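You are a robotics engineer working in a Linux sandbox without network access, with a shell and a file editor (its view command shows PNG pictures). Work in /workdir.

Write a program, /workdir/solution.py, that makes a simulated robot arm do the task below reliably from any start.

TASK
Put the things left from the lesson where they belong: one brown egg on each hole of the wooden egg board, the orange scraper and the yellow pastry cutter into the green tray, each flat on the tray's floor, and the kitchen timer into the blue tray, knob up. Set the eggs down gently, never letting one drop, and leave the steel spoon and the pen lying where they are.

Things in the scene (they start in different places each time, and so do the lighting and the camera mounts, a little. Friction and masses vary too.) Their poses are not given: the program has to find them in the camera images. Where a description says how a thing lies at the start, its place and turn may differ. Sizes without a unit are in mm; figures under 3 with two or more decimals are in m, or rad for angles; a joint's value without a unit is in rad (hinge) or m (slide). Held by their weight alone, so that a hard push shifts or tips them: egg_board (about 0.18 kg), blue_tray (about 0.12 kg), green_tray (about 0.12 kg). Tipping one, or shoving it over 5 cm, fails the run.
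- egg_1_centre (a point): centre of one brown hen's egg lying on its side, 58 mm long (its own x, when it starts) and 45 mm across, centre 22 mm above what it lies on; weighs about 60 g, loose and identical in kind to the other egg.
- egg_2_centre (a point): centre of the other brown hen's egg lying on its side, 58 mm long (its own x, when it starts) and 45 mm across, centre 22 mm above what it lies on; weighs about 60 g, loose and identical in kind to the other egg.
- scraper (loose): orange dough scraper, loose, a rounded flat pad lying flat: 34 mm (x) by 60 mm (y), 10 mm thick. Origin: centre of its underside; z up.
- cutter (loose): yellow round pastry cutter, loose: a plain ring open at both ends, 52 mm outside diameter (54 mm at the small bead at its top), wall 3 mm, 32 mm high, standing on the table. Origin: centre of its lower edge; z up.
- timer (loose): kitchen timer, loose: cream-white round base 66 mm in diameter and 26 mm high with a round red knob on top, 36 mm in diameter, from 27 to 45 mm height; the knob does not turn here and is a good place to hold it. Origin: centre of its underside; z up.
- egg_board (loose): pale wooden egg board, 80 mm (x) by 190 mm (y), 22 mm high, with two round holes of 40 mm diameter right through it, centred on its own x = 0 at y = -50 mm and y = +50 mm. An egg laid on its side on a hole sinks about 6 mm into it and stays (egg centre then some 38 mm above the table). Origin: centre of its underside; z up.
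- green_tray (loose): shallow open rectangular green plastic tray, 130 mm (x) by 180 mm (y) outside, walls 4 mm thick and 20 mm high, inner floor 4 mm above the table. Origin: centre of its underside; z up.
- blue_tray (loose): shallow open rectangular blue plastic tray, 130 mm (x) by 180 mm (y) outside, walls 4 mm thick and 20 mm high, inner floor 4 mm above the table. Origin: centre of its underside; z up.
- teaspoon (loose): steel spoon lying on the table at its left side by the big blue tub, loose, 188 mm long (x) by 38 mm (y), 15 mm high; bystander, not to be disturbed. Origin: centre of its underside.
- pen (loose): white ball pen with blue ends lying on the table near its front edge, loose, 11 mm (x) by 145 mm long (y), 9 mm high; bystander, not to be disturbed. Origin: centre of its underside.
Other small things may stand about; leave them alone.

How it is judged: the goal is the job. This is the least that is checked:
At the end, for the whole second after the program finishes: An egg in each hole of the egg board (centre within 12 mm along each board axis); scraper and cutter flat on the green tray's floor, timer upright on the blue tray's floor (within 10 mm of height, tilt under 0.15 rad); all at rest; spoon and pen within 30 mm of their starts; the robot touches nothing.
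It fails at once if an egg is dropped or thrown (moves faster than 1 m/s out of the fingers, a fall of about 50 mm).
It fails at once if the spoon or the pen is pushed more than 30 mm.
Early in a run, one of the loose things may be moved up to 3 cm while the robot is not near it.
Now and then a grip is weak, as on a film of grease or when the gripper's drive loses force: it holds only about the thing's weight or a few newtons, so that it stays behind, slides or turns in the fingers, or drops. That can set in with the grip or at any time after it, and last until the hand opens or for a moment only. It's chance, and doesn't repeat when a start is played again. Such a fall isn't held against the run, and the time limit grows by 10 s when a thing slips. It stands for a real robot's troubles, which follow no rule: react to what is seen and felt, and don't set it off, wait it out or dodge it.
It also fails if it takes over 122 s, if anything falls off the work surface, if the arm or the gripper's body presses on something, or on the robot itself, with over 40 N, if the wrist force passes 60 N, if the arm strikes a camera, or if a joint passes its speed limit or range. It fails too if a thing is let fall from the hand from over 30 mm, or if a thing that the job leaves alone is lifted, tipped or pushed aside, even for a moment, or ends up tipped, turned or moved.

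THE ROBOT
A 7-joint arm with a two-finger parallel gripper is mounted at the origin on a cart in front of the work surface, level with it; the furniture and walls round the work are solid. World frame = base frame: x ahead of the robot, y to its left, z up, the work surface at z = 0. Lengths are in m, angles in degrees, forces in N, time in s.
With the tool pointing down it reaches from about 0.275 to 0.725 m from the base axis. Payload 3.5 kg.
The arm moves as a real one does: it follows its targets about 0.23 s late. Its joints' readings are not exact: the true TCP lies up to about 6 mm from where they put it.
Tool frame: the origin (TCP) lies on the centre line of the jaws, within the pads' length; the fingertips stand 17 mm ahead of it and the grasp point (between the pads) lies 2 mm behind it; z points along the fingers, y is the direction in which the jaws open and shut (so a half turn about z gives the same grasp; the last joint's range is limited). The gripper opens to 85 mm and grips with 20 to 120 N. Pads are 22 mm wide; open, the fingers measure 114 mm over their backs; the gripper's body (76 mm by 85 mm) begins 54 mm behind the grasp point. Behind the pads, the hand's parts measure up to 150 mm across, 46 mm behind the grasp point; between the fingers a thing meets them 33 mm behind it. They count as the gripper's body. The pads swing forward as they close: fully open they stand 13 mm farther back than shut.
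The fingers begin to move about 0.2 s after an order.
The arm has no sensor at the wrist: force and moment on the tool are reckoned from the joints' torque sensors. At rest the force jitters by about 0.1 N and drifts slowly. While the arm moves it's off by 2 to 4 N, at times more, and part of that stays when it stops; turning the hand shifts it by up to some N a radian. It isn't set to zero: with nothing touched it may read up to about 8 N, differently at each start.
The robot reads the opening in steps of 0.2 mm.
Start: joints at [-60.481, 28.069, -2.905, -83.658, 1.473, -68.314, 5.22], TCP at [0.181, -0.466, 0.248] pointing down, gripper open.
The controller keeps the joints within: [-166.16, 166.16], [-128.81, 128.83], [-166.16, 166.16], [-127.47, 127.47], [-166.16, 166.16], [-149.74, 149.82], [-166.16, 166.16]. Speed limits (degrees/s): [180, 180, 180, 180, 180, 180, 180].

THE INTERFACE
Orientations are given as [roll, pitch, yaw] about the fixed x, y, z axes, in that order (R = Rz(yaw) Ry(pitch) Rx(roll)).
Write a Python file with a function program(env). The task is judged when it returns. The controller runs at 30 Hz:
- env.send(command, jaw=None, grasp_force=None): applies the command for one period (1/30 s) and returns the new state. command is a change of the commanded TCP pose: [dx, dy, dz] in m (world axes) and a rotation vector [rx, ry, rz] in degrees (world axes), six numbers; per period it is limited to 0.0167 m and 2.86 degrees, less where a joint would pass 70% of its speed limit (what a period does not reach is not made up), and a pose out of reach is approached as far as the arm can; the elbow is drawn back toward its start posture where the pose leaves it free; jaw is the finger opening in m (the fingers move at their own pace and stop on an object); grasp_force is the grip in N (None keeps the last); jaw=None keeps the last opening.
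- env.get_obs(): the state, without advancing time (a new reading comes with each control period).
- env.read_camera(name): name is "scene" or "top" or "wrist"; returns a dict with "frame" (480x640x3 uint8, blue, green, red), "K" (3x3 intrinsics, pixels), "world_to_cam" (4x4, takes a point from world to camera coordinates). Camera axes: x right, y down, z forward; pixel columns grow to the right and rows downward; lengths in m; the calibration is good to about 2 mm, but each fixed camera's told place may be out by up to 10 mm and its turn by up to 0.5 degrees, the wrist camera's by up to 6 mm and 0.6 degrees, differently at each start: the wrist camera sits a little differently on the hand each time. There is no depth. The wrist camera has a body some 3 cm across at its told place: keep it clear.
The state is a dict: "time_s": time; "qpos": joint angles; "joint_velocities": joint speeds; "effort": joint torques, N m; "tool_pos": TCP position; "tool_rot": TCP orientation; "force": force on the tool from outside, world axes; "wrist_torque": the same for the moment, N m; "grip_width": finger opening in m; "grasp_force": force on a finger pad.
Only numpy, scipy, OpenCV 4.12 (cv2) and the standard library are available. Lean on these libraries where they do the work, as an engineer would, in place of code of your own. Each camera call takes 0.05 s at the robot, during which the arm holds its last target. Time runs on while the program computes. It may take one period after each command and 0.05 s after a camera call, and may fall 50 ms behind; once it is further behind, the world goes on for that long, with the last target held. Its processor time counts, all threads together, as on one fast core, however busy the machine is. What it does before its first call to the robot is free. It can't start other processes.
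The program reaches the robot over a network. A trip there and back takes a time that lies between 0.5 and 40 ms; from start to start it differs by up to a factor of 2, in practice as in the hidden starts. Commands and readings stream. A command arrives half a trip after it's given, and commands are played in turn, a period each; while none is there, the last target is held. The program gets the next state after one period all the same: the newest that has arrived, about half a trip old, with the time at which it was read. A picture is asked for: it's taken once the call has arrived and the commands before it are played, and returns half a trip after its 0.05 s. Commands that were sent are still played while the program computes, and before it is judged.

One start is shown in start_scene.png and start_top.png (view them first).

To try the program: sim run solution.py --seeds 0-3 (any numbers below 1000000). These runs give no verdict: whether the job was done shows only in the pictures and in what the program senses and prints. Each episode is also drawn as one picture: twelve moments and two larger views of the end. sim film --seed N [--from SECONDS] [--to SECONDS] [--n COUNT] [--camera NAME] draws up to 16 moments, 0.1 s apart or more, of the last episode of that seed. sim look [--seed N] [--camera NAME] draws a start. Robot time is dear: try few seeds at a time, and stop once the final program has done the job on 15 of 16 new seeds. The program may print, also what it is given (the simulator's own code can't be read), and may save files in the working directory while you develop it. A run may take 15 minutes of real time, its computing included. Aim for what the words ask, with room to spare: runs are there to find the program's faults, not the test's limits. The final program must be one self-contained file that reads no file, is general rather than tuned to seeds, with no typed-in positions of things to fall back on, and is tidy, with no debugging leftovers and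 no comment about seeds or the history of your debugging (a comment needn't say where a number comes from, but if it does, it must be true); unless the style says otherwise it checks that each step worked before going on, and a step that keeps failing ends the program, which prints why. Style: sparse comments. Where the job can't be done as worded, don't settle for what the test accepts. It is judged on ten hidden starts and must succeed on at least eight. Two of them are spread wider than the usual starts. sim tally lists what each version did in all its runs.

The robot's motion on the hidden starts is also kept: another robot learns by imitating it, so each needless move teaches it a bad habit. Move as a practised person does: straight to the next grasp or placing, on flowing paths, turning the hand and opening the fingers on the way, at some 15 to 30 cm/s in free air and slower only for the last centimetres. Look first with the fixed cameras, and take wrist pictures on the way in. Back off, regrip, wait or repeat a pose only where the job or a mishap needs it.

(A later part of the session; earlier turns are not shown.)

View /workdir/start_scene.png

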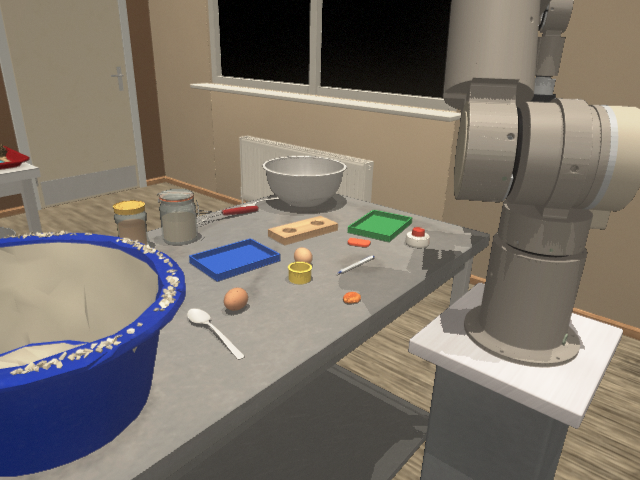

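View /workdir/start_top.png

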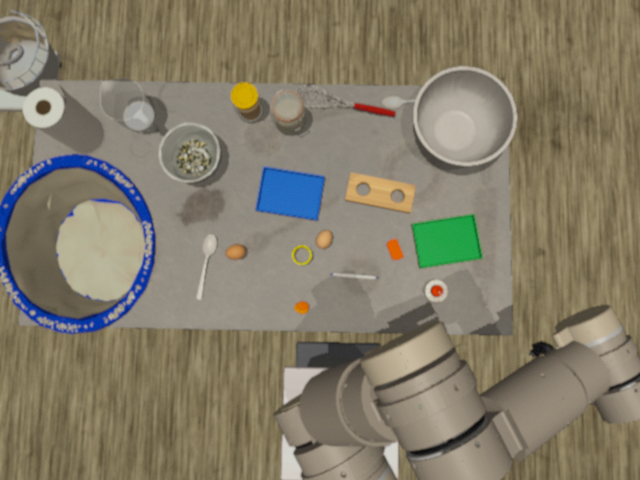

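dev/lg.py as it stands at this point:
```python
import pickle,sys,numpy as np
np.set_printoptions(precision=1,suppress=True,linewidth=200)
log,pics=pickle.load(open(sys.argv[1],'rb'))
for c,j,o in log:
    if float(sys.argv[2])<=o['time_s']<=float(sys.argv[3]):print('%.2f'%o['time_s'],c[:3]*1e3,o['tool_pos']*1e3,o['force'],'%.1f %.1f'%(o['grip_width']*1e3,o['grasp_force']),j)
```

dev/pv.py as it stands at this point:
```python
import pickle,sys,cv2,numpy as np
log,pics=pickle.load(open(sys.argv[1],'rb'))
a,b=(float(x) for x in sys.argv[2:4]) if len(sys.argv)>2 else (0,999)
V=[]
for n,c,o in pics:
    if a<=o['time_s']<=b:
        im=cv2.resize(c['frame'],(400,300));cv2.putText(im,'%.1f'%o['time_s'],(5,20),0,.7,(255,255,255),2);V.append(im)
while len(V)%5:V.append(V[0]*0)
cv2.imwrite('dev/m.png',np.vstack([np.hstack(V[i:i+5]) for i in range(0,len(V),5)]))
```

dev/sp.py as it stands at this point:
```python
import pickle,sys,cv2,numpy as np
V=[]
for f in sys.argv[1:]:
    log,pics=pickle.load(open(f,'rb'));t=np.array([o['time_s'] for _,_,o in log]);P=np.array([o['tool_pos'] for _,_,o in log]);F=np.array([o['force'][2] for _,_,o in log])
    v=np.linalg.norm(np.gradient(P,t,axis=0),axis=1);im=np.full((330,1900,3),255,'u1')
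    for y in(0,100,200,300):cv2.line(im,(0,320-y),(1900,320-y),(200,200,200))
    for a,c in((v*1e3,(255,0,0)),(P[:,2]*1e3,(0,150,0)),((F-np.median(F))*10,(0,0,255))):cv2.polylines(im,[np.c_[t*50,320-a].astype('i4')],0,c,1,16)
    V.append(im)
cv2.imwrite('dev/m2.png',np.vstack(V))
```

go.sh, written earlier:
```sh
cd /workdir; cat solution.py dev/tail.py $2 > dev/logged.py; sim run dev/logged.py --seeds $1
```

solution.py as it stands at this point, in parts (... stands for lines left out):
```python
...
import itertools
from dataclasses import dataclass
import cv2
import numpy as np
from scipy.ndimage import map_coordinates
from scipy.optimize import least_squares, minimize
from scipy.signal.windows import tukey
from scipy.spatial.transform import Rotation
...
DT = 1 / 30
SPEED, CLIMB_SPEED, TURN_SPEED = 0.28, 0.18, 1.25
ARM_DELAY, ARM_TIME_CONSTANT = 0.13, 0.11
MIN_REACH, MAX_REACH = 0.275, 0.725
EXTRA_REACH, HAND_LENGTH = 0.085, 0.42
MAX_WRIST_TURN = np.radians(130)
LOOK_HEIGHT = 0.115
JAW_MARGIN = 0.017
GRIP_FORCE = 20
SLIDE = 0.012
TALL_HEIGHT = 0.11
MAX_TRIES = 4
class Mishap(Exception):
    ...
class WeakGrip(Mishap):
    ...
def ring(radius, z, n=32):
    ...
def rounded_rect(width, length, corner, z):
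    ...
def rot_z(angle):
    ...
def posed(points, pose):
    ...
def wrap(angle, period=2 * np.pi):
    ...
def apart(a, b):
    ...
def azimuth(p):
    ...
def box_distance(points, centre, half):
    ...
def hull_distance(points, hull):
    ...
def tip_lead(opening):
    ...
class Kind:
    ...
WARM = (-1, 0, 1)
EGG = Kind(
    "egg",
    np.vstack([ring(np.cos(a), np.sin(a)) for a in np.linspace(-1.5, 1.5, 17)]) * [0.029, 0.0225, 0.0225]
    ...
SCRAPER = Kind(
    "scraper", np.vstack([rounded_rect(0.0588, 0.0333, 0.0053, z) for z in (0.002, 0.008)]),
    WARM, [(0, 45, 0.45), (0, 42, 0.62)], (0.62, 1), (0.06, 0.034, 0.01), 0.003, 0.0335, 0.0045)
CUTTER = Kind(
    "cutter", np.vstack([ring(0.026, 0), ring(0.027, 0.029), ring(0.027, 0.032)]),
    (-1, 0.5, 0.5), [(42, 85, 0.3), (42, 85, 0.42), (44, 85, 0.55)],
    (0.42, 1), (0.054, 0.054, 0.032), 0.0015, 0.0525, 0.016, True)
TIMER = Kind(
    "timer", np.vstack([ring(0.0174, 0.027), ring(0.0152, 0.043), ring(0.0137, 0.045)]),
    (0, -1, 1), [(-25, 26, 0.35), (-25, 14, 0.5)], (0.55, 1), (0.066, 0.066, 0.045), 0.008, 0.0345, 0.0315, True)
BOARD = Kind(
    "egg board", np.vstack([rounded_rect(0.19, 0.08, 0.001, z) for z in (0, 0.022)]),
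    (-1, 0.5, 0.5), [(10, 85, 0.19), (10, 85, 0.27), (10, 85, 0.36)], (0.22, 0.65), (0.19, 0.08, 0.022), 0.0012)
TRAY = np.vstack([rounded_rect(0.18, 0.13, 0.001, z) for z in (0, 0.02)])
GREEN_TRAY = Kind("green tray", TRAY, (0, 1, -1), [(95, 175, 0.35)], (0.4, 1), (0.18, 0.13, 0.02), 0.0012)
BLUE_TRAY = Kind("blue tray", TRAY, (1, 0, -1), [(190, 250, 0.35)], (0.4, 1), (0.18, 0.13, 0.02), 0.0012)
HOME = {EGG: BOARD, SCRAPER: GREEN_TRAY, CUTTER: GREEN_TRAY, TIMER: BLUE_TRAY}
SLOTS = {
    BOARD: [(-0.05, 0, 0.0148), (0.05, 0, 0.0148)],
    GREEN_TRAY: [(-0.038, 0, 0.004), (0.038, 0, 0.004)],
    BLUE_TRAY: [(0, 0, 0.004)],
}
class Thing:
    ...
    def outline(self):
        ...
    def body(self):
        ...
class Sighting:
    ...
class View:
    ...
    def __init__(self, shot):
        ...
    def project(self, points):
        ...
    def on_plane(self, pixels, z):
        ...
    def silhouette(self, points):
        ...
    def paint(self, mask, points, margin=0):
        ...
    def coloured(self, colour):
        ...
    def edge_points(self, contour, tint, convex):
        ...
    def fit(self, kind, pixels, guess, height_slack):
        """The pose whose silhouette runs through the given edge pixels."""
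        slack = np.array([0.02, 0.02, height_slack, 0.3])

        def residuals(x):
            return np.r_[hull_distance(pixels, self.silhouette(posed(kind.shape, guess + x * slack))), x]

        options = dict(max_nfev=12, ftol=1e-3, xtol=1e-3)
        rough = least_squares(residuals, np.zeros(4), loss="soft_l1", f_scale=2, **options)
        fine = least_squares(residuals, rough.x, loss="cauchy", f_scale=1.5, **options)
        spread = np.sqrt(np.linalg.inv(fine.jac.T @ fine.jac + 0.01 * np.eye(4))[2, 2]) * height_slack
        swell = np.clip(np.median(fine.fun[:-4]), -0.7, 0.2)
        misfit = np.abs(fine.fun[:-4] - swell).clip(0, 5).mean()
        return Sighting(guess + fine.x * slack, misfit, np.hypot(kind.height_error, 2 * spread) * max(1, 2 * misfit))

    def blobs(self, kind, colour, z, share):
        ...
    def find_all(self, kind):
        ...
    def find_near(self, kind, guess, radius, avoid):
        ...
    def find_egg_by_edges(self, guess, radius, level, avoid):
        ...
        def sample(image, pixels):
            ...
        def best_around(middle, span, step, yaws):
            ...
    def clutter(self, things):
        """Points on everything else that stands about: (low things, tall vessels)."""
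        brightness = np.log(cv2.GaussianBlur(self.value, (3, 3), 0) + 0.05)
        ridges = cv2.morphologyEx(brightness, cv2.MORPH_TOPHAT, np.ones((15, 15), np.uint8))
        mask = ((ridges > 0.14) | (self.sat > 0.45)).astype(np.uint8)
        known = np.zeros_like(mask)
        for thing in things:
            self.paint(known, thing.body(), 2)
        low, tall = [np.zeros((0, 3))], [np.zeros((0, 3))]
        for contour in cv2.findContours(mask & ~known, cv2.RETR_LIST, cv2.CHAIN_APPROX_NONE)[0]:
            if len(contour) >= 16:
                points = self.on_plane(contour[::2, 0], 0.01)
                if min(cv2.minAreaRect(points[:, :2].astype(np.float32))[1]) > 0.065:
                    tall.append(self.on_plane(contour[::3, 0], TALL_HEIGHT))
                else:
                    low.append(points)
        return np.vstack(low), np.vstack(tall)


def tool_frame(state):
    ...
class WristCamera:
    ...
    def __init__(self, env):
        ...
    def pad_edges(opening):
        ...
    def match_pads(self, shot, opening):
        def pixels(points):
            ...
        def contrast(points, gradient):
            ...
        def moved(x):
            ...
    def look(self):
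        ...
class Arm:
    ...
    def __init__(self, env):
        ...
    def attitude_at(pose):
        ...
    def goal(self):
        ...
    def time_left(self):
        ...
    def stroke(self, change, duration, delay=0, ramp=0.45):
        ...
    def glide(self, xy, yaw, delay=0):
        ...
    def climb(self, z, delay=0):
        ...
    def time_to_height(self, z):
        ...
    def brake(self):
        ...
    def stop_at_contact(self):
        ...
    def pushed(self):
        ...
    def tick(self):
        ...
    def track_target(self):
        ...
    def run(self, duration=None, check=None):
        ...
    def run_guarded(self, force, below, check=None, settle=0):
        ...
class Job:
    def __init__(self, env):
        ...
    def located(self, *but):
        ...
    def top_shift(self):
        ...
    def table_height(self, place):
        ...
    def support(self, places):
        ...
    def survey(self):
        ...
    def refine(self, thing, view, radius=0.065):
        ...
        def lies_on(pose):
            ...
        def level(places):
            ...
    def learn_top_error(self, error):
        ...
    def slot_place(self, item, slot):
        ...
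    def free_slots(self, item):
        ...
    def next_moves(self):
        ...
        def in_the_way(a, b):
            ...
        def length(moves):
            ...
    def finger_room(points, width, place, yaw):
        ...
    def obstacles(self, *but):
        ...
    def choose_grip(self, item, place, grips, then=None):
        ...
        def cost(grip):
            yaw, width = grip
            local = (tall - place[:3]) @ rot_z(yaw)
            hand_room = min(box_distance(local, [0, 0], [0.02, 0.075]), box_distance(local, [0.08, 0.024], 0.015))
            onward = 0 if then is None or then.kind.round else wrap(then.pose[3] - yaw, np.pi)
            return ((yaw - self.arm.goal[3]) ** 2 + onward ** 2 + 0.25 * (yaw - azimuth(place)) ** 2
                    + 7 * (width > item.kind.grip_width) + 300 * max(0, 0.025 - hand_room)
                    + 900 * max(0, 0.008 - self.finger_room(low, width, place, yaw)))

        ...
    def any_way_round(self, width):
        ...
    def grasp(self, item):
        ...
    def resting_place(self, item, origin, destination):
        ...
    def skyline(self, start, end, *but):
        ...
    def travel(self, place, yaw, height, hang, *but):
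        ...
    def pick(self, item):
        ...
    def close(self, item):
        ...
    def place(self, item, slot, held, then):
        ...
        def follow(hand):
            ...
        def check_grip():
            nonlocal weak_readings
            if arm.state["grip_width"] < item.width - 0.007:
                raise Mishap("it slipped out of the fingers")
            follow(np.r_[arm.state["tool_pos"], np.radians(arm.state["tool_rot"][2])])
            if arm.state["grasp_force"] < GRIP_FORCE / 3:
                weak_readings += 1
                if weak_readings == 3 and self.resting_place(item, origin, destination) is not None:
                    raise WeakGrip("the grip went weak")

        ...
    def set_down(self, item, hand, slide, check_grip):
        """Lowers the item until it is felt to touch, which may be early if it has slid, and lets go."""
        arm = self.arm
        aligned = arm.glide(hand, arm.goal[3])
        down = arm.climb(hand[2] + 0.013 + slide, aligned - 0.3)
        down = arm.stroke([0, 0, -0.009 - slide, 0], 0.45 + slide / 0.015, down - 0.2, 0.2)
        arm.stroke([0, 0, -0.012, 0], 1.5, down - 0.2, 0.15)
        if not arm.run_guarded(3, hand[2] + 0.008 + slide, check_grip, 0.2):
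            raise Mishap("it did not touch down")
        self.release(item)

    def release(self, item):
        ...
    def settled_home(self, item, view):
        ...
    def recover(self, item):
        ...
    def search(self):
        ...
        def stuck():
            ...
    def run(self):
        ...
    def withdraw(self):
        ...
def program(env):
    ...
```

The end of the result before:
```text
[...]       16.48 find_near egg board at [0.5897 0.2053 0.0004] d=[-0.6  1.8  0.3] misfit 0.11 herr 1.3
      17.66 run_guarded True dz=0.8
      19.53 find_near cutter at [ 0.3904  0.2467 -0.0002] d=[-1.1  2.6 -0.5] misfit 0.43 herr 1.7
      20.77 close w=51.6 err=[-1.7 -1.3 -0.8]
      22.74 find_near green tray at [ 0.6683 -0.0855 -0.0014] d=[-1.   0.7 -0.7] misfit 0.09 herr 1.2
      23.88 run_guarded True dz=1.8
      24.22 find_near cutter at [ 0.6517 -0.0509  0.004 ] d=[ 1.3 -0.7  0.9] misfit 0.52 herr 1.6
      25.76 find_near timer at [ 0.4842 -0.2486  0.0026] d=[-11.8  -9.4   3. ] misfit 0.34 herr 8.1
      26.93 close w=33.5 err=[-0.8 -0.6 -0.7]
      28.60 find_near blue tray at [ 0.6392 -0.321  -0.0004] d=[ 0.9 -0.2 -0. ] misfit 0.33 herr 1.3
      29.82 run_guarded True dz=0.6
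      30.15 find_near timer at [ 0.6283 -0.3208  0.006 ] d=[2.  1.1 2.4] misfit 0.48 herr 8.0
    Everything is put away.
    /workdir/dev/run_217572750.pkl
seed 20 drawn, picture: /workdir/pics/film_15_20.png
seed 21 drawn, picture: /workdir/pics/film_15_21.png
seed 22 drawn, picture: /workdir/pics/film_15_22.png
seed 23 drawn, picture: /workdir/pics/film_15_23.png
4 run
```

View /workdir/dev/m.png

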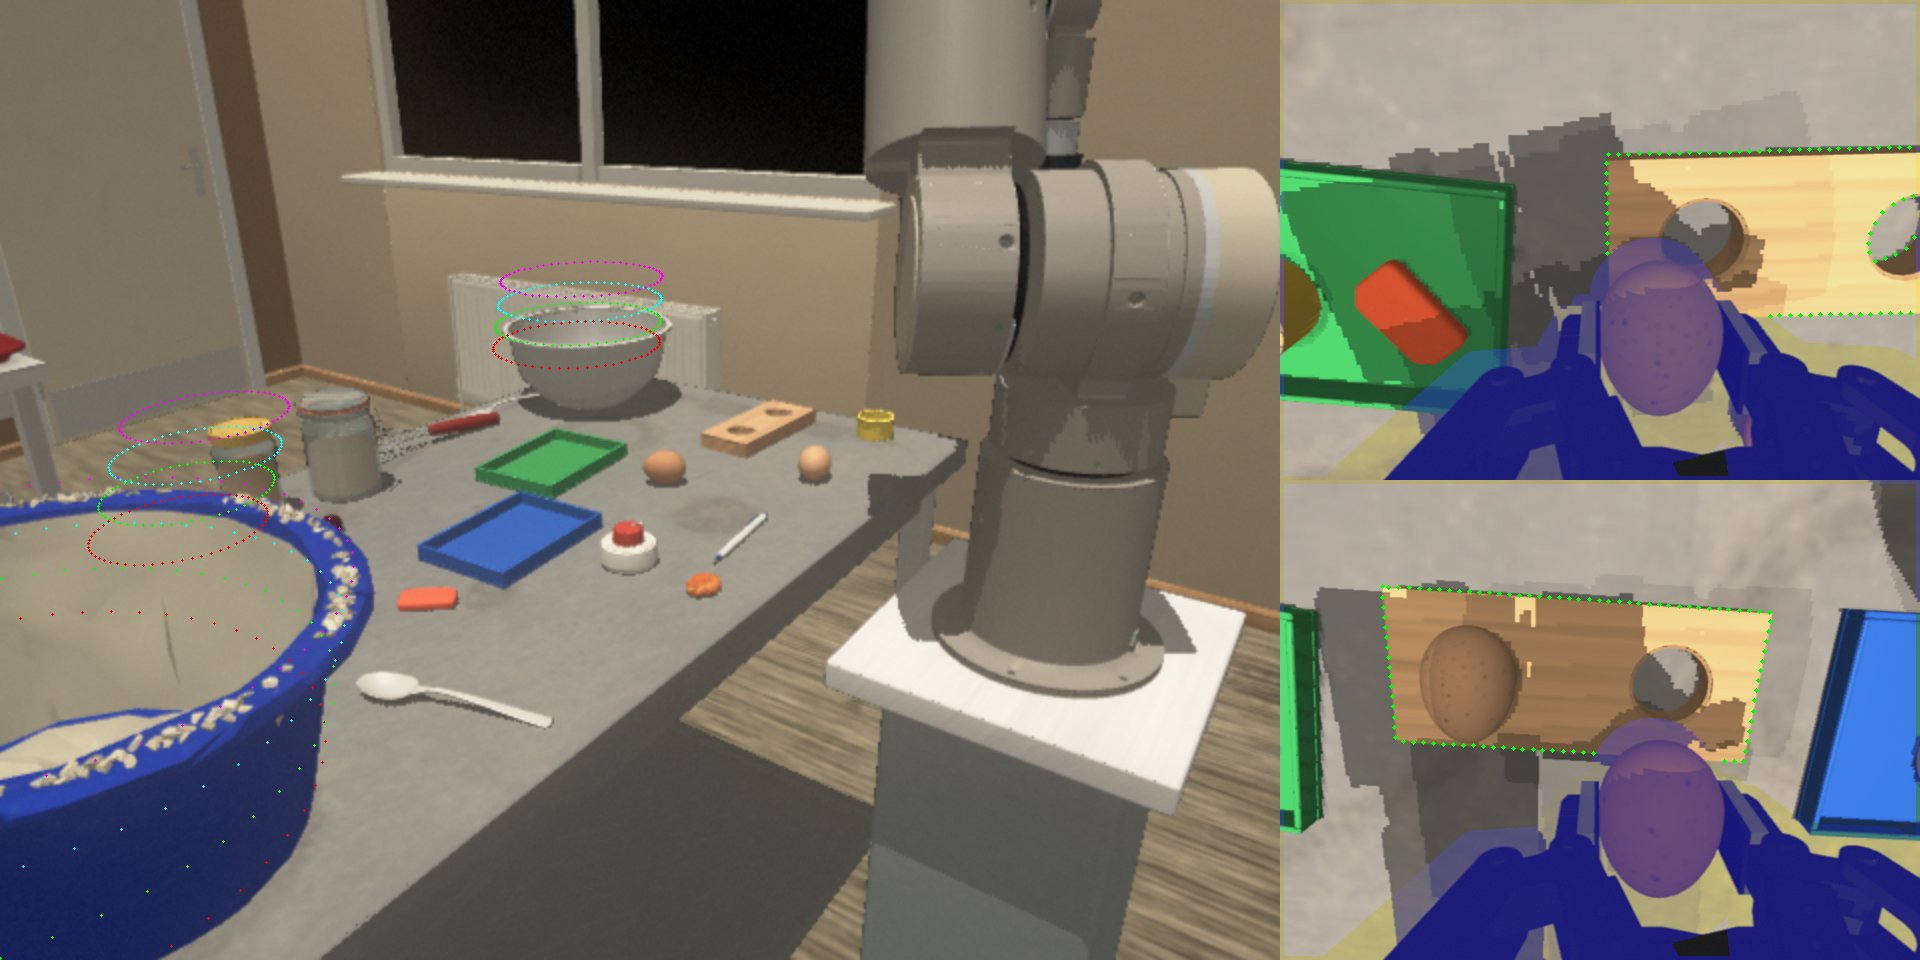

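```bash
cd /workdir; python3 dev/lg.py dev/run_217590041.pkl 26.2 30.4 | awk 'NR%4==0'; echo;  python3 dev/lg.py dev/run_217572536.pkl 16.2 17.4 | awk 'NR%2==0'; python3 dev/pv.py dev/run_217572750.pkl 0 17;python3 dev/sp.py dev/run_217572536.pkl dev/run_217590041.pkl dev/run_217572750.pkl
```

View /workdir/dev/m.png

View /workdir/dev/m2.png

```text
26.32 [0.  0.  0.2] [438.7 120.9  28.6] [ 1.4 -2.2  3.7] 50.6 21.6 0
26.46 [0.  0.  3.1] [438.3 120.9  28.1] [ 3.  -3.8 -2.9] 50.0 29.0 0
26.59 [ 0.2 -1.   5.7] [436.8 120.7  28.5] [ 2.5 -3.1 -7.1] 50.5 7.3 0
26.73 [ 0.8 -4.6  4. ] [435.2 119.6  39.1] [ 1.7 -2.7 -8.3] 50.5 7.1 0
26.86 [ 1.3 -8.1  0.6] [438.7 116.3  59.1] [ 1.5 -1.8 -8. ] 50.5 7.1 0
26.99 [ 1.5 -9.   0. ] [442.7  99.8  74.1] [ 2.1 -3.  -8.5] 50.5 7.1 0
27.12 [ 1.5 -9.   0. ] [447.2  71.2  79.9] [ 2.1 -0.9 -7.5] 50.5 7.1 0
27.26 [ 1.5 -9.   0. ] [452.5  37.1  81.7] [ 0.4 -3.3 -7.9] 50.5 7.1 0
27.39 [ 1.5 -9.   0. ] [458.9   0.8  83.9] [ 2.5 -4.2 -7.5] 50.5 7.1 0
27.52 [ 1.5 -9.   0. ] [464.6 -34.7  84. ] [ 1.9 -3.5 -7. ] 50.5 7.1 0
27.66 [ 1.5 -9.   0. ] [470.3 -70.5  83.9] [ 1.8 -1.6 -6.9] 50.5 7.1 0
27.79 [ 1.5 -9.   0. ] [ 476.  -106.3   83.9] [ 2.3 -2.2 -8.1] 50.5 7.1 0
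27.93 [ 1.3 -8.1  0. ] [ 481.7 -142.1   83.8] [ 2.3 -3.4 -7.6] 50.5 7.1 0
28.06 [ 0.8 -4.6 -0.1] [ 487.3 -177.7   83.7] [ 1.1 -3.1 -7.8] 50.5 7.1 0
28.27 [ 0.2 -1.  -2.4] [ 493.8 -222.9   82.8] [ 1.3 -4.9 -6.6] 50.5 7.1 0
28.40 [ 0.1  0.3 -4.3] [ 495.7 -234.8   79.7] [ 2.5 -3.9 -6.7] 50.5 7.1 0
28.53 [ 0.   0.  -2.7] [ 497.2 -237.5   71.4] [ 1.2 -3.8 -5. ] 50.5 7.1 0
28.67 [ 0.   0.  -1.2] [ 499.3 -238.2   58. ] [ 2.  -5.2 -6.6] 50.5 7.1 0
28.80 [ 0.  0. -1.] [ 498.2 -238.3   46.5] [ 1.2 -4.6 -7.2] 50.5 7.1 0
28.93 [ 0.   0.  -0.4] [ 498.3 -238.8   40.2] [ 1.2 -3.4 -6.3] 50.5 7.1 0
29.07 [ 0.   0.  -0.3] [ 498.4 -239.    36. ] [ 1.4 -3.4 -5.4] 50.5 7.1 0
29.20 [ 0.   0.  -0.3] [ 498.3 -239.1   33.6] [ 0.6 -4.  -6.1] 50.5 7.1 0
29.33 [ 0.   0.  -0.3] [ 498.3 -239.2   32.1] [ 0.5 -4.5 -4.9] 50.5 7.2 0
29.47 [ 0.   0.  -0.3] [ 498.3 -239.2   30.8] [ 0.8 -5.5 -5.2] 50.5 7.1 0
29.60 [ 0.   0.  -0.3] [ 498.3 -239.2   29.5] [ 0.8 -4.6 -5.8] 50.5 7.1 0
29.73 [ 0.   0.  -0.3] [ 498.3 -239.2   28.3] [ 0.8 -4.8 -6.2] 50.5 7.1 0
29.87 [ 0.   0.  -0.3] [ 498.3 -239.2   27.1] [ 0.6 -5.2 -6.2] 50.5 7.1 0
30.00 [ 0.   0.  -0.3] [ 498.3 -239.2   26.1] [-1.  -2.7  0.1] 50.1 24.3 0
30.13 [0. 0. 0.] [ 498.3 -239.3   26. ] [-3.   0.1 12.4] 50.1 25.8 0.0645
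30.27 [0. 0. 0.] [ 498.4 -239.3   26. ] [-1.8 -3.4 -4. ] 50.8 0.9 0.0645

16.25 [0.  0.  0.6] [463.7 186.3  45.9] [-4.4  2.7 10.4] 33.4 20.6 0
16.32 [0.  0.  2.2] [463.8 186.3  45.8] [-3.8  2.5  8.2] 33.4 20.7 0
16.38 [0.  0.  4.1] [463.8 186.3  45.7] [-2.8  2.3  4.4] 34.0 10.0 0
16.45 [ 0.4 -0.3  5.5] [463.7 186.3  45.9] [-2.4  3.   2.3] 34.2 8.5 0
16.52 [ 1.4 -1.   5.8] [462.6 186.2  47. ] [-3.5  3.   0.7] 34.2 5.3 0
16.58 [ 2.8 -2.2  4.9] [461.7 186.   51.4] [-4.   2.9 -1.4] 33.2 3.5 0
16.65 [ 1.7 -1.3  2.7] [462.5 185.8  59.6] [-4.4  3.3  0.1] 30.4 7.0 0
16.72 [-0.7  0.5  0.8] [464.4 185.8  69.6] [-3.9  3.9  0.2] 20.4 0.0 0.051500000000000004
16.78 [-0.7  0.4  1.6] [467.9 184.3  79.3] [-4.7  4.3  0.5] 9.6 0.0 0.051500000000000004
16.85 [-1.7  0.9  2.4] [471.9 181.   87.4] [-3.6  2.9  0.5] 0.5 0.0 0.051500000000000004
16.92 [-2.4  1.2  2.3] [473.6 179.2  92.7] [-4.   3.5 -1.2] 0.0 0.0 0.051500000000000004
16.98 [-1.6  0.8  1.2] [472.8 178.8  96.4] [-2.9  3.9 -1.4] 7.1 0.0 0.051500000000000004
17.05 [-0.2  0.1  0.2] [471.2 179.2 100.3] [-3.5  2.8 -1.3] 17.1 0.0 0.051500000000000004
17.12 [0. 0. 0.] [469.9 181.8 105.2] [-3.6  2.8  0.1] 27.1 0.0 0.051500000000000004
17.18 [0. 0. 0.] [467.3 183.8 109.3] [-4.8  3.4  0.6] 37.0 0.0 0.051500000000000004
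```

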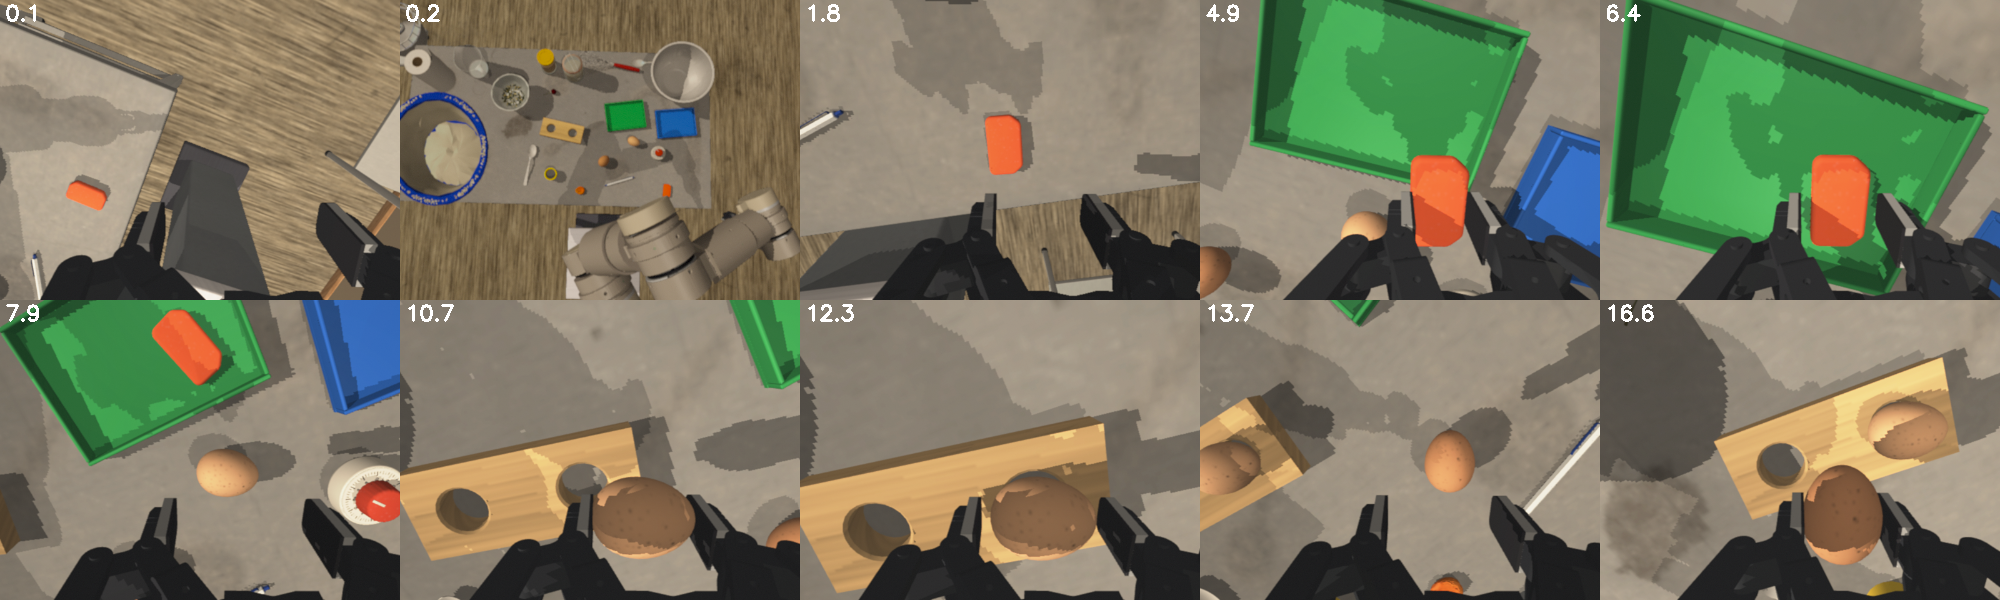

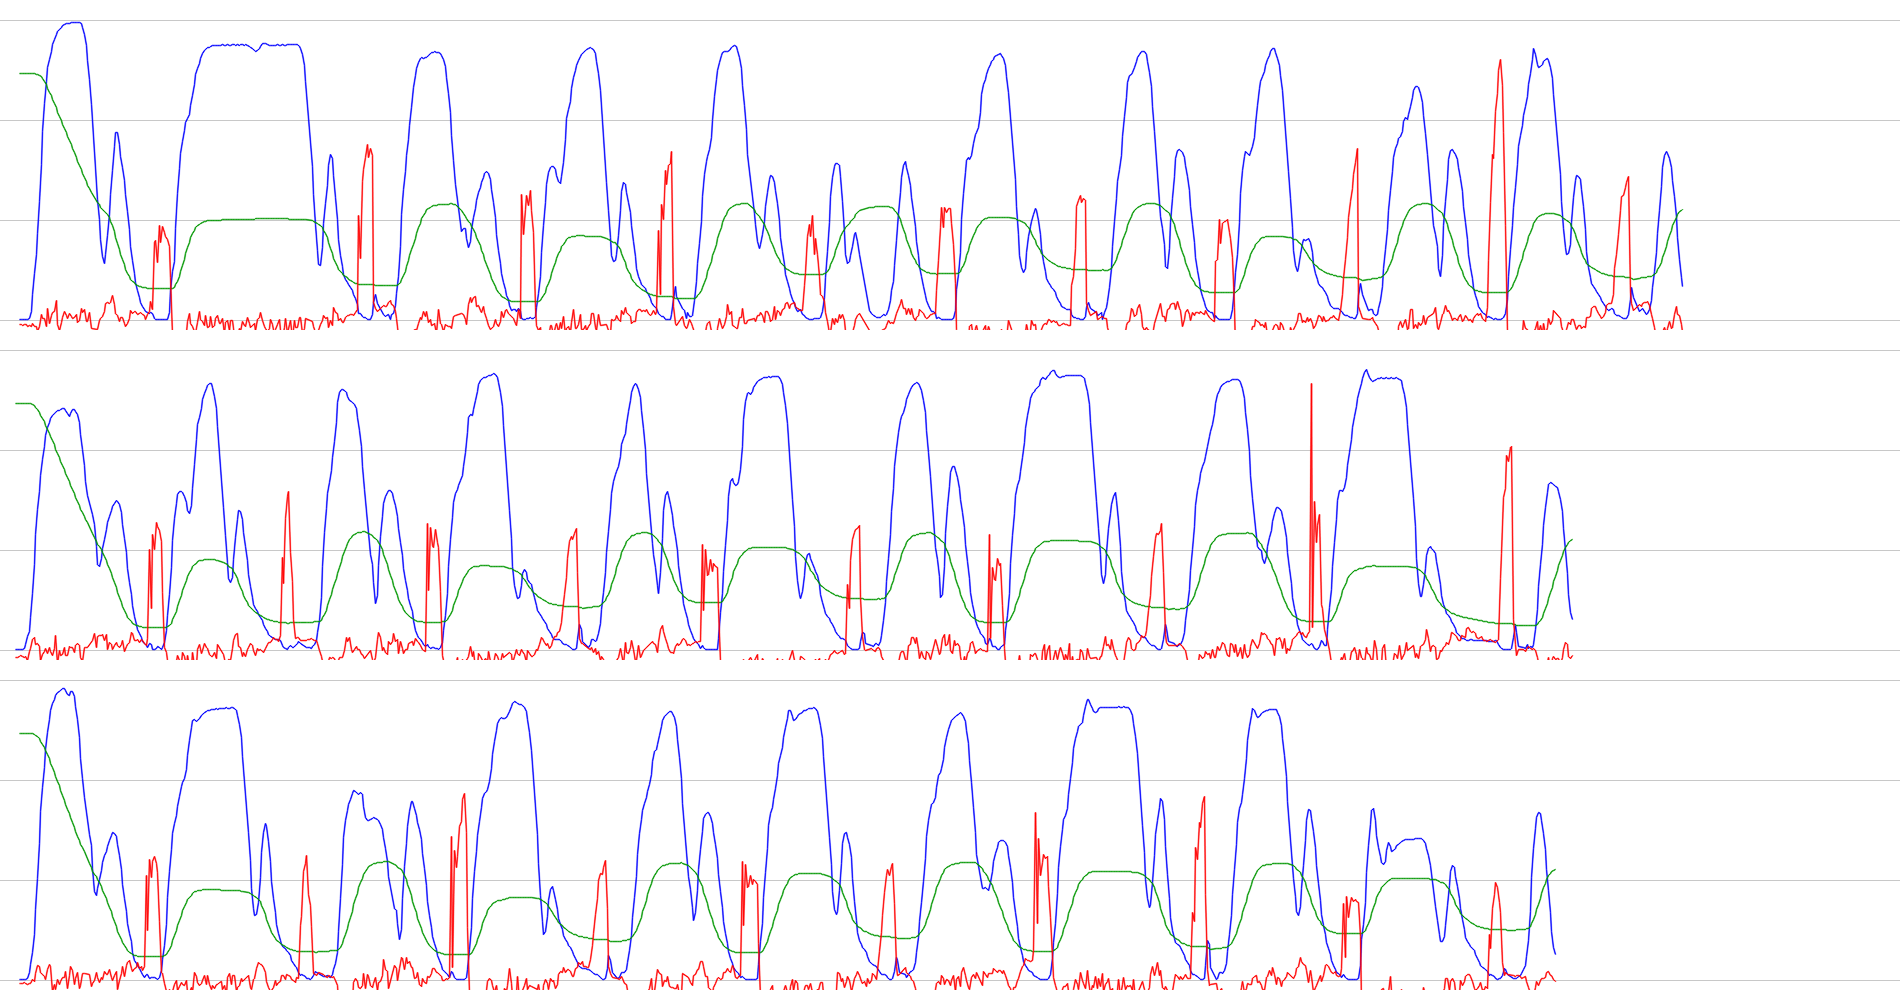

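```bash
cd /workdir; python3 - <<'E'
s=open('solution.py').read()
def R(a,b):
    global s
    assert a in s,a
    s=s.replace(a,b)
R("""        brightness = np.log(cv2.GaussianBlur(self.value, (3, 3), 0) + 0.05)
        ridges = cv2.morphologyEx(brightness, cv2.MORPH_TOPHAT, np.ones((15, 15), np.uint8))
        mask = ((ridges > 0.14) | (self.sat > 0.45)).astype(np.uint8)
""","""        grey = cv2.convertScaleAbs(cv2.GaussianBlur(self.value, (3, 3), 0), alpha=230, beta=12)
        ground = np.maximum(cv2.morphologyEx(grey, cv2.MORPH_OPEN, np.ones((15, 15))), cv2.medianBlur(grey, 61))
        mask = ((grey > 1.15 * ground) | (self.sat > 0.45)).astype(np.uint8)
""")
R("""        misfit = np.abs(fine.fun[:-4] - swell).clip(0, 5).mean()
""","""        errors = np.abs(fine.fun[:-4] - swell).clip(0, 5)
        misfit = np.percentile(errors, 60) if kind is BOARD else errors.mean()  # a hole may open onto the border
""")
R("< GRIP_FORCE / 3","< GRIP_FORCE / 2")
R("""            return ((yaw""","""            finger_room = self.finger_room(low, width, place, yaw)
            return ((yaw""")
R("+ 900 * max(0, 0.008 - self.finger_room(low, width, place, yaw)))","+ 300 * max(0, 0.01 - finger_room) + 2000 * max(0, 0.003 - finger_room))")
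R("[0, 0, -0.009 - slide, 0], 0.45","[0, 0, -0.0095 - slide, 0], 0.45");R("[0, 0, -0.012, 0], 1.5","[0, 0, -0.011, 0], 1.8")
R("check_grip, 0.2):\n","check_grip, 0.2) and not slide:\n")
open('solution.py','w').write(s)
E
cat > dev/inj.py <<'E'

_send=_Env.send
_rng=np.random.default_rng()
def _s(s,c,jaw=None,gf=None):
    d=s.__dict__.setdefault('inj',dict(n=0,k=0,at=0))
    if jaw==0:
        if d['n']==0: d['k']+=1; d['at']=_rng.integers(24,42) if d['k']%2 else 9999
        d['n']+=1
        if d['n']==d['at']: d['w']=s.log[-1][2]['grip_width']+.005; print('INJECT',s.log[-1][2]['time_s'])
        if d['at']<=d['n']<d['at']+5: jaw=d['w']
    else: d['n']=0
    return _send(s,c,jaw,gf)
_Env.send=_s
E
sh dev/go.sh 30-32 dev/inj.py | grep -v 'guarded False'
```

```text
seed 30: ran (53.87 s, 0.3 s of it while the program computed)
  peaks (forces smoothed over 0.04 s; joint_speed as a share of its limit): {'wrist_N': 34.37, 'joint_speed': 0.38}
  printed:
      1.53 find_near cutter at [ 0.3648 -0.3385  0.0001] d=[11.4 -0.3  0.1] misfit 0.67 herr 2.5
      2.78 close w=51.6 err=[-2.1 -0.3  1.4]
    INJECT 3.5167
    cutter, 4.0 s: it slipped out of the fingers
      5.02 find_near cutter at [ 0.3332 -0.2221 -0.0039] d=[-99.7  33.6  -4. ] misfit 0.60 herr 2.4
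      5.02 find_near cutter at [ 0.3332 -0.2221 -0.0039] d=[-3.   1.5 -4. ] misfit 0.60 herr 2.4
      5.90 find_near cutter at [ 0.3338 -0.223  -0.0016] d=[-2.4  0.6 -1.7] misfit 0.80 herr 2.9
      7.18 close w=50.3 err=[-0.9  0.3  0.7]
      8.98 find_near green tray at [ 0.6338  0.0144 -0.0009] d=[11.3  2.4 -1. ] misfit 0.22 herr 1.3
      10.27 run_guarded True dz=1.7
      10.60 find_near cutter at [ 0.6305 -0.0226  0.0041] d=[0.8 0.8 0.9] misfit 1.13 herr 3.6
      11.75 find_near scraper at [ 0.5031 -0.0542 -0.0007] d=[ 1.8  0.7 -0.1] misfit 0.52 herr 3.4
      13.07 close w=32.7 err=[-0.4  0.3  0.7]
    INJECT 13.6333
    scraper, 14.1 s: it slipped out of the fingers
      15.27 find_near scraper at [ 0.5377 -0.0097 -0.0014] d=[-41.2 -14.7  -4.6] misfit 0.65 herr 4.3
      15.27 find_near scraper at [ 0.5377 -0.0097 -0.0014] d=[-0.2  0.2 -0.7] misfit 0.65 herr 4.3
      17.02 find_near scraper at [ 0.5389 -0.0083 -0.0008] d=[ 1.   1.7 -0.1] misfit 0.64 herr 4.3
      18.33 close w=57.6 err=[0.2 0.2 0.7]
      19.63 find_near green tray at [ 0.632   0.0146 -0.0019] d=[-1.8  0.3 -1.2] misfit 0.44 herr 1.3
      20.95 run_guarded True dz=1.0
      21.28 find_near scraper at [0.6364 0.0542 0.0064] d=[1.2 1.2 3.7] misfit 0.55 herr 3.4
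      22.70 find_near egg at [ 0.4689  0.1611 -0.0077] d=[-1.   5.3 -6.7] misfit 0.61 herr 24.4
      24.02 close w=42.3 err=[-1.6 -1.  -0.5]
    INJECT 24.9167
      25.12 find_near egg board at [0.571  0.3449 0.002 ] d=[4.8 5.8 3. ] misfit 0.44 herr 1.4
      25.43 run_guarded True dz=32.8
    egg, 25.8 s: it did not come to rest in the egg board
      26.52 find_near egg NONE
      27.59 find_near egg NONE
      28.90 close w=44.7 err=[-0.1 -0.2 -0.2]
      29.13 find_near egg board at [0.5811 0.3476 0.0016] d=[10.2  2.6  0.8] misfit 0.19 herr 1.2
      29.92 run_guarded True dz=6.9
      31.80 find_near timer at [ 0.3868  0.2688 -0.0001] d=[ 0.9  5.2 -0.7] misfit 0.45 herr 8.1
      32.98 close w=32.9 err=[-0.8  0.2 -0.7]
    INJECT 33.3167
    timer, 33.8 s: it slipped out of the fingers
      34.82 find_near timer at [0.3975 0.2705 0.003 ] d=[-5.  39.1  2.5] misfit 0.30 herr 8.1
      34.82 find_near timer at [0.3975 0.2705 0.003 ] d=[1.  0.  2.4] misfit 0.30 herr 8.1
      35.43 find_near timer at [ 0.3959  0.2712 -0.    ] d=[-0.6  0.7 -0.6] misfit 0.30 herr 8.1
      36.65 close w=32.7 err=[-0.4  0.2  0.1]
      39.45 find_near blue tray at [ 0.5694 -0.3141 -0.0007] d=[-21.2  16.9  -0.3] misfit 0.57 herr 1.5
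      40.60 run_guarded True dz=1.8
      40.93 find_near timer at [ 0.5638 -0.3138  0.0064] d=[-0.   0.5  2.9] misfit 0.56 herr 9.1
      42.15 find_near egg at [ 0.4388 -0.2936 -0.009 ] d=[-2.7 -6.  -8.6] misfit 0.64 herr 25.6
      43.43 close w=41.7 err=[ 0.  -0.2 -0.5]
    INJECT 44.1
    egg, 44.6 s: it slipped out of the fingers
      45.40 find_near egg at [ 0.4158 -0.0632 -0.0069] d=[-52.9 100.7  -6.4] misfit 0.74 herr 29.8
      46.55 find_near egg at [ 0.4165 -0.0639 -0.007 ] d=[-1.  -0.3 -6.5] misfit 0.70 herr 28.1
      47.80 close w=43.7 err=[-0.5  0.5  0.5]
      50.10 find_near egg board at [0.5805 0.3513 0.001 ] d=[-0.3  3.6 -0.1] misfit 0.15 herr 1.8
      51.25 run_guarded True dz=2.3
    Everything is put away.
    /workdir/dev/run_217879992.pkl
    WEAK [3.8, 3.9, 14.0, 25.3, 33.6, 44.4, 44.5]
seed 31: ran (50.2 s, 0.12 s of it while the program computed)
  peaks (forces smoothed over 0.04 s; joint_speed as a share of its limit): {'wrist_N': 14.4, 'joint_speed': 0.51}
  printed:
      1.75 find_near egg at [ 0.4456 -0.3652 -0.0066] d=[-9.6 -4.9 -6.6] misfit 0.62 herr 24.9
      3.11 close w=41.7 err=[-0.5 -0.8  0.4]
    INJECT 3.5083
    egg, 4.0 s: it slipped out of the fingers
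      5.08 find_near egg at [ 0.4922 -0.3718 -0.0103] d=[ 24.6 -55.7 -10.1] misfit 0.68 herr 27.4
      5.83 find_near egg at [ 0.4907 -0.369  -0.0106] d=[  1.3   3.5 -10.5] misfit 0.63 herr 25.2
      7.12 close w=42.5 err=[ 0.1 -0.9  1.3]
      9.76 find_near egg board NONE
    The wrist camera did not make out the egg board; going by its last known place.
      10.76 run_guarded True dz=3.0
      13.72 find_near egg at [ 0.3989  0.2372 -0.0053] d=[-3.9 -1.6 -5.1] misfit 0.53 herr 21.1
      15.08 close w=42.5 err=[-0.4 -0.7 -2. ]
    INJECT 15.5833
    egg, 16.1 s: it slipped out of the fingers
      17.02 find_near egg at [ 0.4612  0.1894 -0.0076] d=[-17.6 -62.2  -7.2] misfit 0.55 herr 22.1
      17.77 find_near egg at [ 0.463   0.1897 -0.005 ] d=[-1.1 -3.  -4.7] misfit 0.64 herr 25.8
      19.07 close w=43.0 err=[-0.7 -1.2 -0.2]
      20.37 find_near egg board at [0.6615 0.2291 0.0006] d=[-0.3  0.6  0.9] misfit 0.28 herr 1.3
      21.60 run_guarded True dz=1.5
      23.90 find_near scraper at [ 0.4427  0.0221 -0.002 ] d=[-0.4 -2.4 -2.3] misfit 0.57 herr 3.8
      25.26 close w=32.7 err=[-0.3 -0.4 -0.8]
    INJECT 25.725
    scraper, 26.2 s: it slipped out of the fingers
      27.02 find_near scraper at [ 0.4632 -0.0145  0.0001] d=[-12.1  25.9   0.5] misfit 0.58 herr 4.2
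      27.02 find_near scraper at [ 0.4632 -0.0145  0.0001] d=[ 0.2 -0.   0.5] misfit 0.58 herr 4.2
      27.78 find_near scraper at [ 0.4628 -0.0146 -0.0006] d=[-0.2 -0.1 -0.2] misfit 0.54 herr 3.5
      29.14 close w=32.7 err=[ 0.1 -0.4  0.1]
      31.07 find_near green tray at [ 0.6368 -0.297  -0.0007] d=[-2.4 -4.2 -0.2] misfit 0.44 herr 1.3
      32.27 run_guarded True dz=1.2
      32.61 find_near scraper at [ 0.6179 -0.3319  0.0065] d=[1.6 0.4 3.1] misfit 0.50 herr 3.0
      33.91 find_near cutter at [ 0.5474 -0.1508 -0.    ] d=[ 9.6 14.2  0.6] misfit 0.58 herr 2.0
      35.20 close w=51.8 err=[-0.9 -1.2 -0. ]
    INJECT 35.8
    cutter, 36.3 s: it slipped out of the fingers
      37.30 find_near cutter NONE
      38.48 find_near timer at [ 0.571  -0.052   0.0028] d=[-0.3 -1.7  3. ] misfit 0.38 herr 8.1
      39.72 close w=33.0 err=[-0.3 -0.7  0.2]
      40.78 find_near blue tray at [ 0.7217 -0.0223 -0.0005] d=[-1.1 -2.8 -0.3] misfit 0.31 herr 1.2
      42.15 run_guarded True dz=0.5
      42.48 find_near timer at [ 0.7106 -0.0234  0.006 ] d=[1.6 0.4 2.3] misfit 0.59 herr 9.5
    Stopping: can't find within reach: cutter
    /workdir/dev/run_217881559.pkl
    WEAK [3.8, 15.9, 26.1, 36.1]
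seed 32: ran (56.5 s, 0.28 s of it while the program computed)
  peaks (forces smoothed over 0.04 s; joint_speed as a share of its limit): {'wrist_N': 37.36, 'joint_speed': 0.45}
  printed:
      1.52 find_near timer at [ 0.3746 -0.3987 -0.0092] d=[  1.4 -18.4  -9.2] misfit 0.82 herr 13.4
      2.74 close w=32.7 err=[-0.3 -0.6  1.8]
    INJECT 3.475
    timer, 4.0 s: it slipped out of the fingers
      4.64 find_near timer NONE
      5.81 find_near egg at [ 0.4075 -0.1341 -0.0098] d=[ -7.2 -34.1  -9.1] misfit 0.61 herr 24.4
      7.22 close w=41.8 err=[-0.7  0.6  0.7]
      8.69 find_near egg board at [ 0.6659 -0.0201  0.0022] d=[ 4.5 -0.4  3.1] misfit 0.50 herr 2.1
      10.21 run_guarded True dz=-0.7
      12.04 find_near cutter at [ 0.5651  0.0822 -0.0022] d=[ 0.7  1.6 -3.5] misfit 0.61 herr 2.2
      13.29 close w=51.6 err=[-1.7 -0.3  0.1]
    INJECT 14.1917
    cutter, 14.7 s: it slipped out of the fingers
      15.56 find_near cutter at [ 0.4522 -0.0901 -0.0031] d=[-76.3 -18.8  -3.1] misfit 1.00 herr 3.9
      15.56 find_near cutter at [ 0.4522 -0.0901 -0.0031] d=[-1.7  0.7 -2.9] misfit 0.98 herr 3.9
      16.58 find_near egg at [ 0.5636 -0.0256 -0.0058] d=[ 1.   2.1 -5.7] misfit 0.52 herr 20.7
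      17.83 close w=42.5 err=[ 0.1 -0.3  0.8]
      19.30 find_near egg board at [ 0.6646 -0.0195  0.0004] d=[-1.4  0.2  0.3] misfit 0.29 herr 1.3
      20.52 run_guarded True dz=0.5
      23.08 find_near scraper at [ 0.4909  0.3765 -0.0013] d=[ 0.2  2.5 -0.9] misfit 0.43 herr 3.3
      24.40 close w=32.7 err=[-0.2 -0.  -0.5]
    INJECT 24.9
    scraper, 25.4 s: it slipped out of the fingers
      26.53 find_near scraper at [ 0.4935  0.3299 -0.    ] d=[ 1.2 36.9  0.5] misfit 0.50 herr 3.2
      26.53 find_near scraper at [ 0.4935  0.3299 -0.    ] d=[ 0.2 -0.   0.5] misfit 0.50 herr 3.2
      27.17 find_near scraper at [ 0.4928  0.3312 -0.001 ] d=[-0.5  1.3 -0.5] misfit 0.65 herr 4.3
      28.48 close w=32.7 err=[-0.1 -0.2  0.3]
    scraper, 28.9 s: it slipped out of the fingers
      29.82 find_near scraper at [0.4918 0.3304 0.0002] d=[0.6 0.6 0.7] misfit 0.50 herr 3.2
      29.82 find_near scraper at [0.4918 0.3304 0.0002] d=[0.2 0.1 0.7] misfit 0.50 herr 3.2
      29.82 find_near scraper at [ 0.4919  0.3305 -0.    ] d=[0.4 0.1 0.5] misfit 0.48 herr 3.2
      31.47 close w=32.7 err=[0.3 0.2 0.6]
    INJECT 32.2333
    scraper, 32.7 s: it slipped out of the fingers
      33.80 find_near scraper at [0.4977 0.195  0.0002] d=[ 5.3 21.5  0.5] misfit 0.51 herr 3.3
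      33.80 find_near scraper at [0.4977 0.195  0.0002] d=[ 0.2 -0.   0.6] misfit 0.51 herr 3.3
      34.37 find_near scraper at [ 0.4975  0.1958 -0.0006] d=[ 0.   0.9 -0.3] misfit 0.53 herr 3.4
      35.68 close w=32.7 err=[0.1 0.2 0.6]
      37.75 find_near green tray at [ 0.4944 -0.2752 -0.0037] d=[ 0.7 -5.4 -3.7] misfit 0.36 herr 1.6
      38.97 run_guarded True dz=1.5
      39.30 find_near scraper at [ 0.4949 -0.2366  0.0057] d=[0.7 0.  3.4] misfit 0.43 herr 3.0
      40.60 find_near cutter at [ 0.4534 -0.0892 -0.001 ] d=[-0.5  1.6  0.1] misfit 0.85 herr 3.0
      41.88 close w=50.8 err=[-0.1 -0.1 -0. ]
    INJECT 42.6833
      43.18 run_guarded True dz=1.8
    cutter, 43.5 s: the grip went weak
      44.38 find_near cutter at [ 0.4553 -0.089  -0.0013] d=[ 2.1  0.5 -0.3] misfit 1.05 herr 3.8
      44.38 find_near cutter at [ 0.4553 -0.089  -0.0013] d=[-0.1 -0.  -0.3] misfit 1.05 herr 3.8
      44.38 find_near cutter at [ 0.4555 -0.089  -0.0017] d=[ 0.  -0.  -0.6] misfit 1.03 herr 3.7
      46.08 close w=50.1 err=[ 0.2 -0.1  0.3]
      47.45 find_near green tray at [ 0.4965 -0.2737 -0.0034] d=[ 1.3  0.7 -1.5] misfit 0.72 herr 2.2
      48.67 run_guarded True dz=1.6
      49.00 find_near cutter at [ 0.4978 -0.3119  0.0033] d=[0.3 0.4 1.6] misfit 1.29 herr 4.0
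    Stopping: can't find within reach: timer
    /workdir/dev/run_217921336.pkl
    WEAK [3.8, 3.9, 14.6, 25.2, 28.7, 28.8, 28.9, 32.6, 42.1, 42.2, 42.3, 42.4, 42.5, 42.6, 42.7, 43.0, 43.1]
seed 30 drawn, picture: /workdir/pics/film_18_30.png
seed 31 drawn, picture: /workdir/pics/film_18_31.png
seed 32 drawn, picture: /workdir/pics/film_18_32.png
3 run
```

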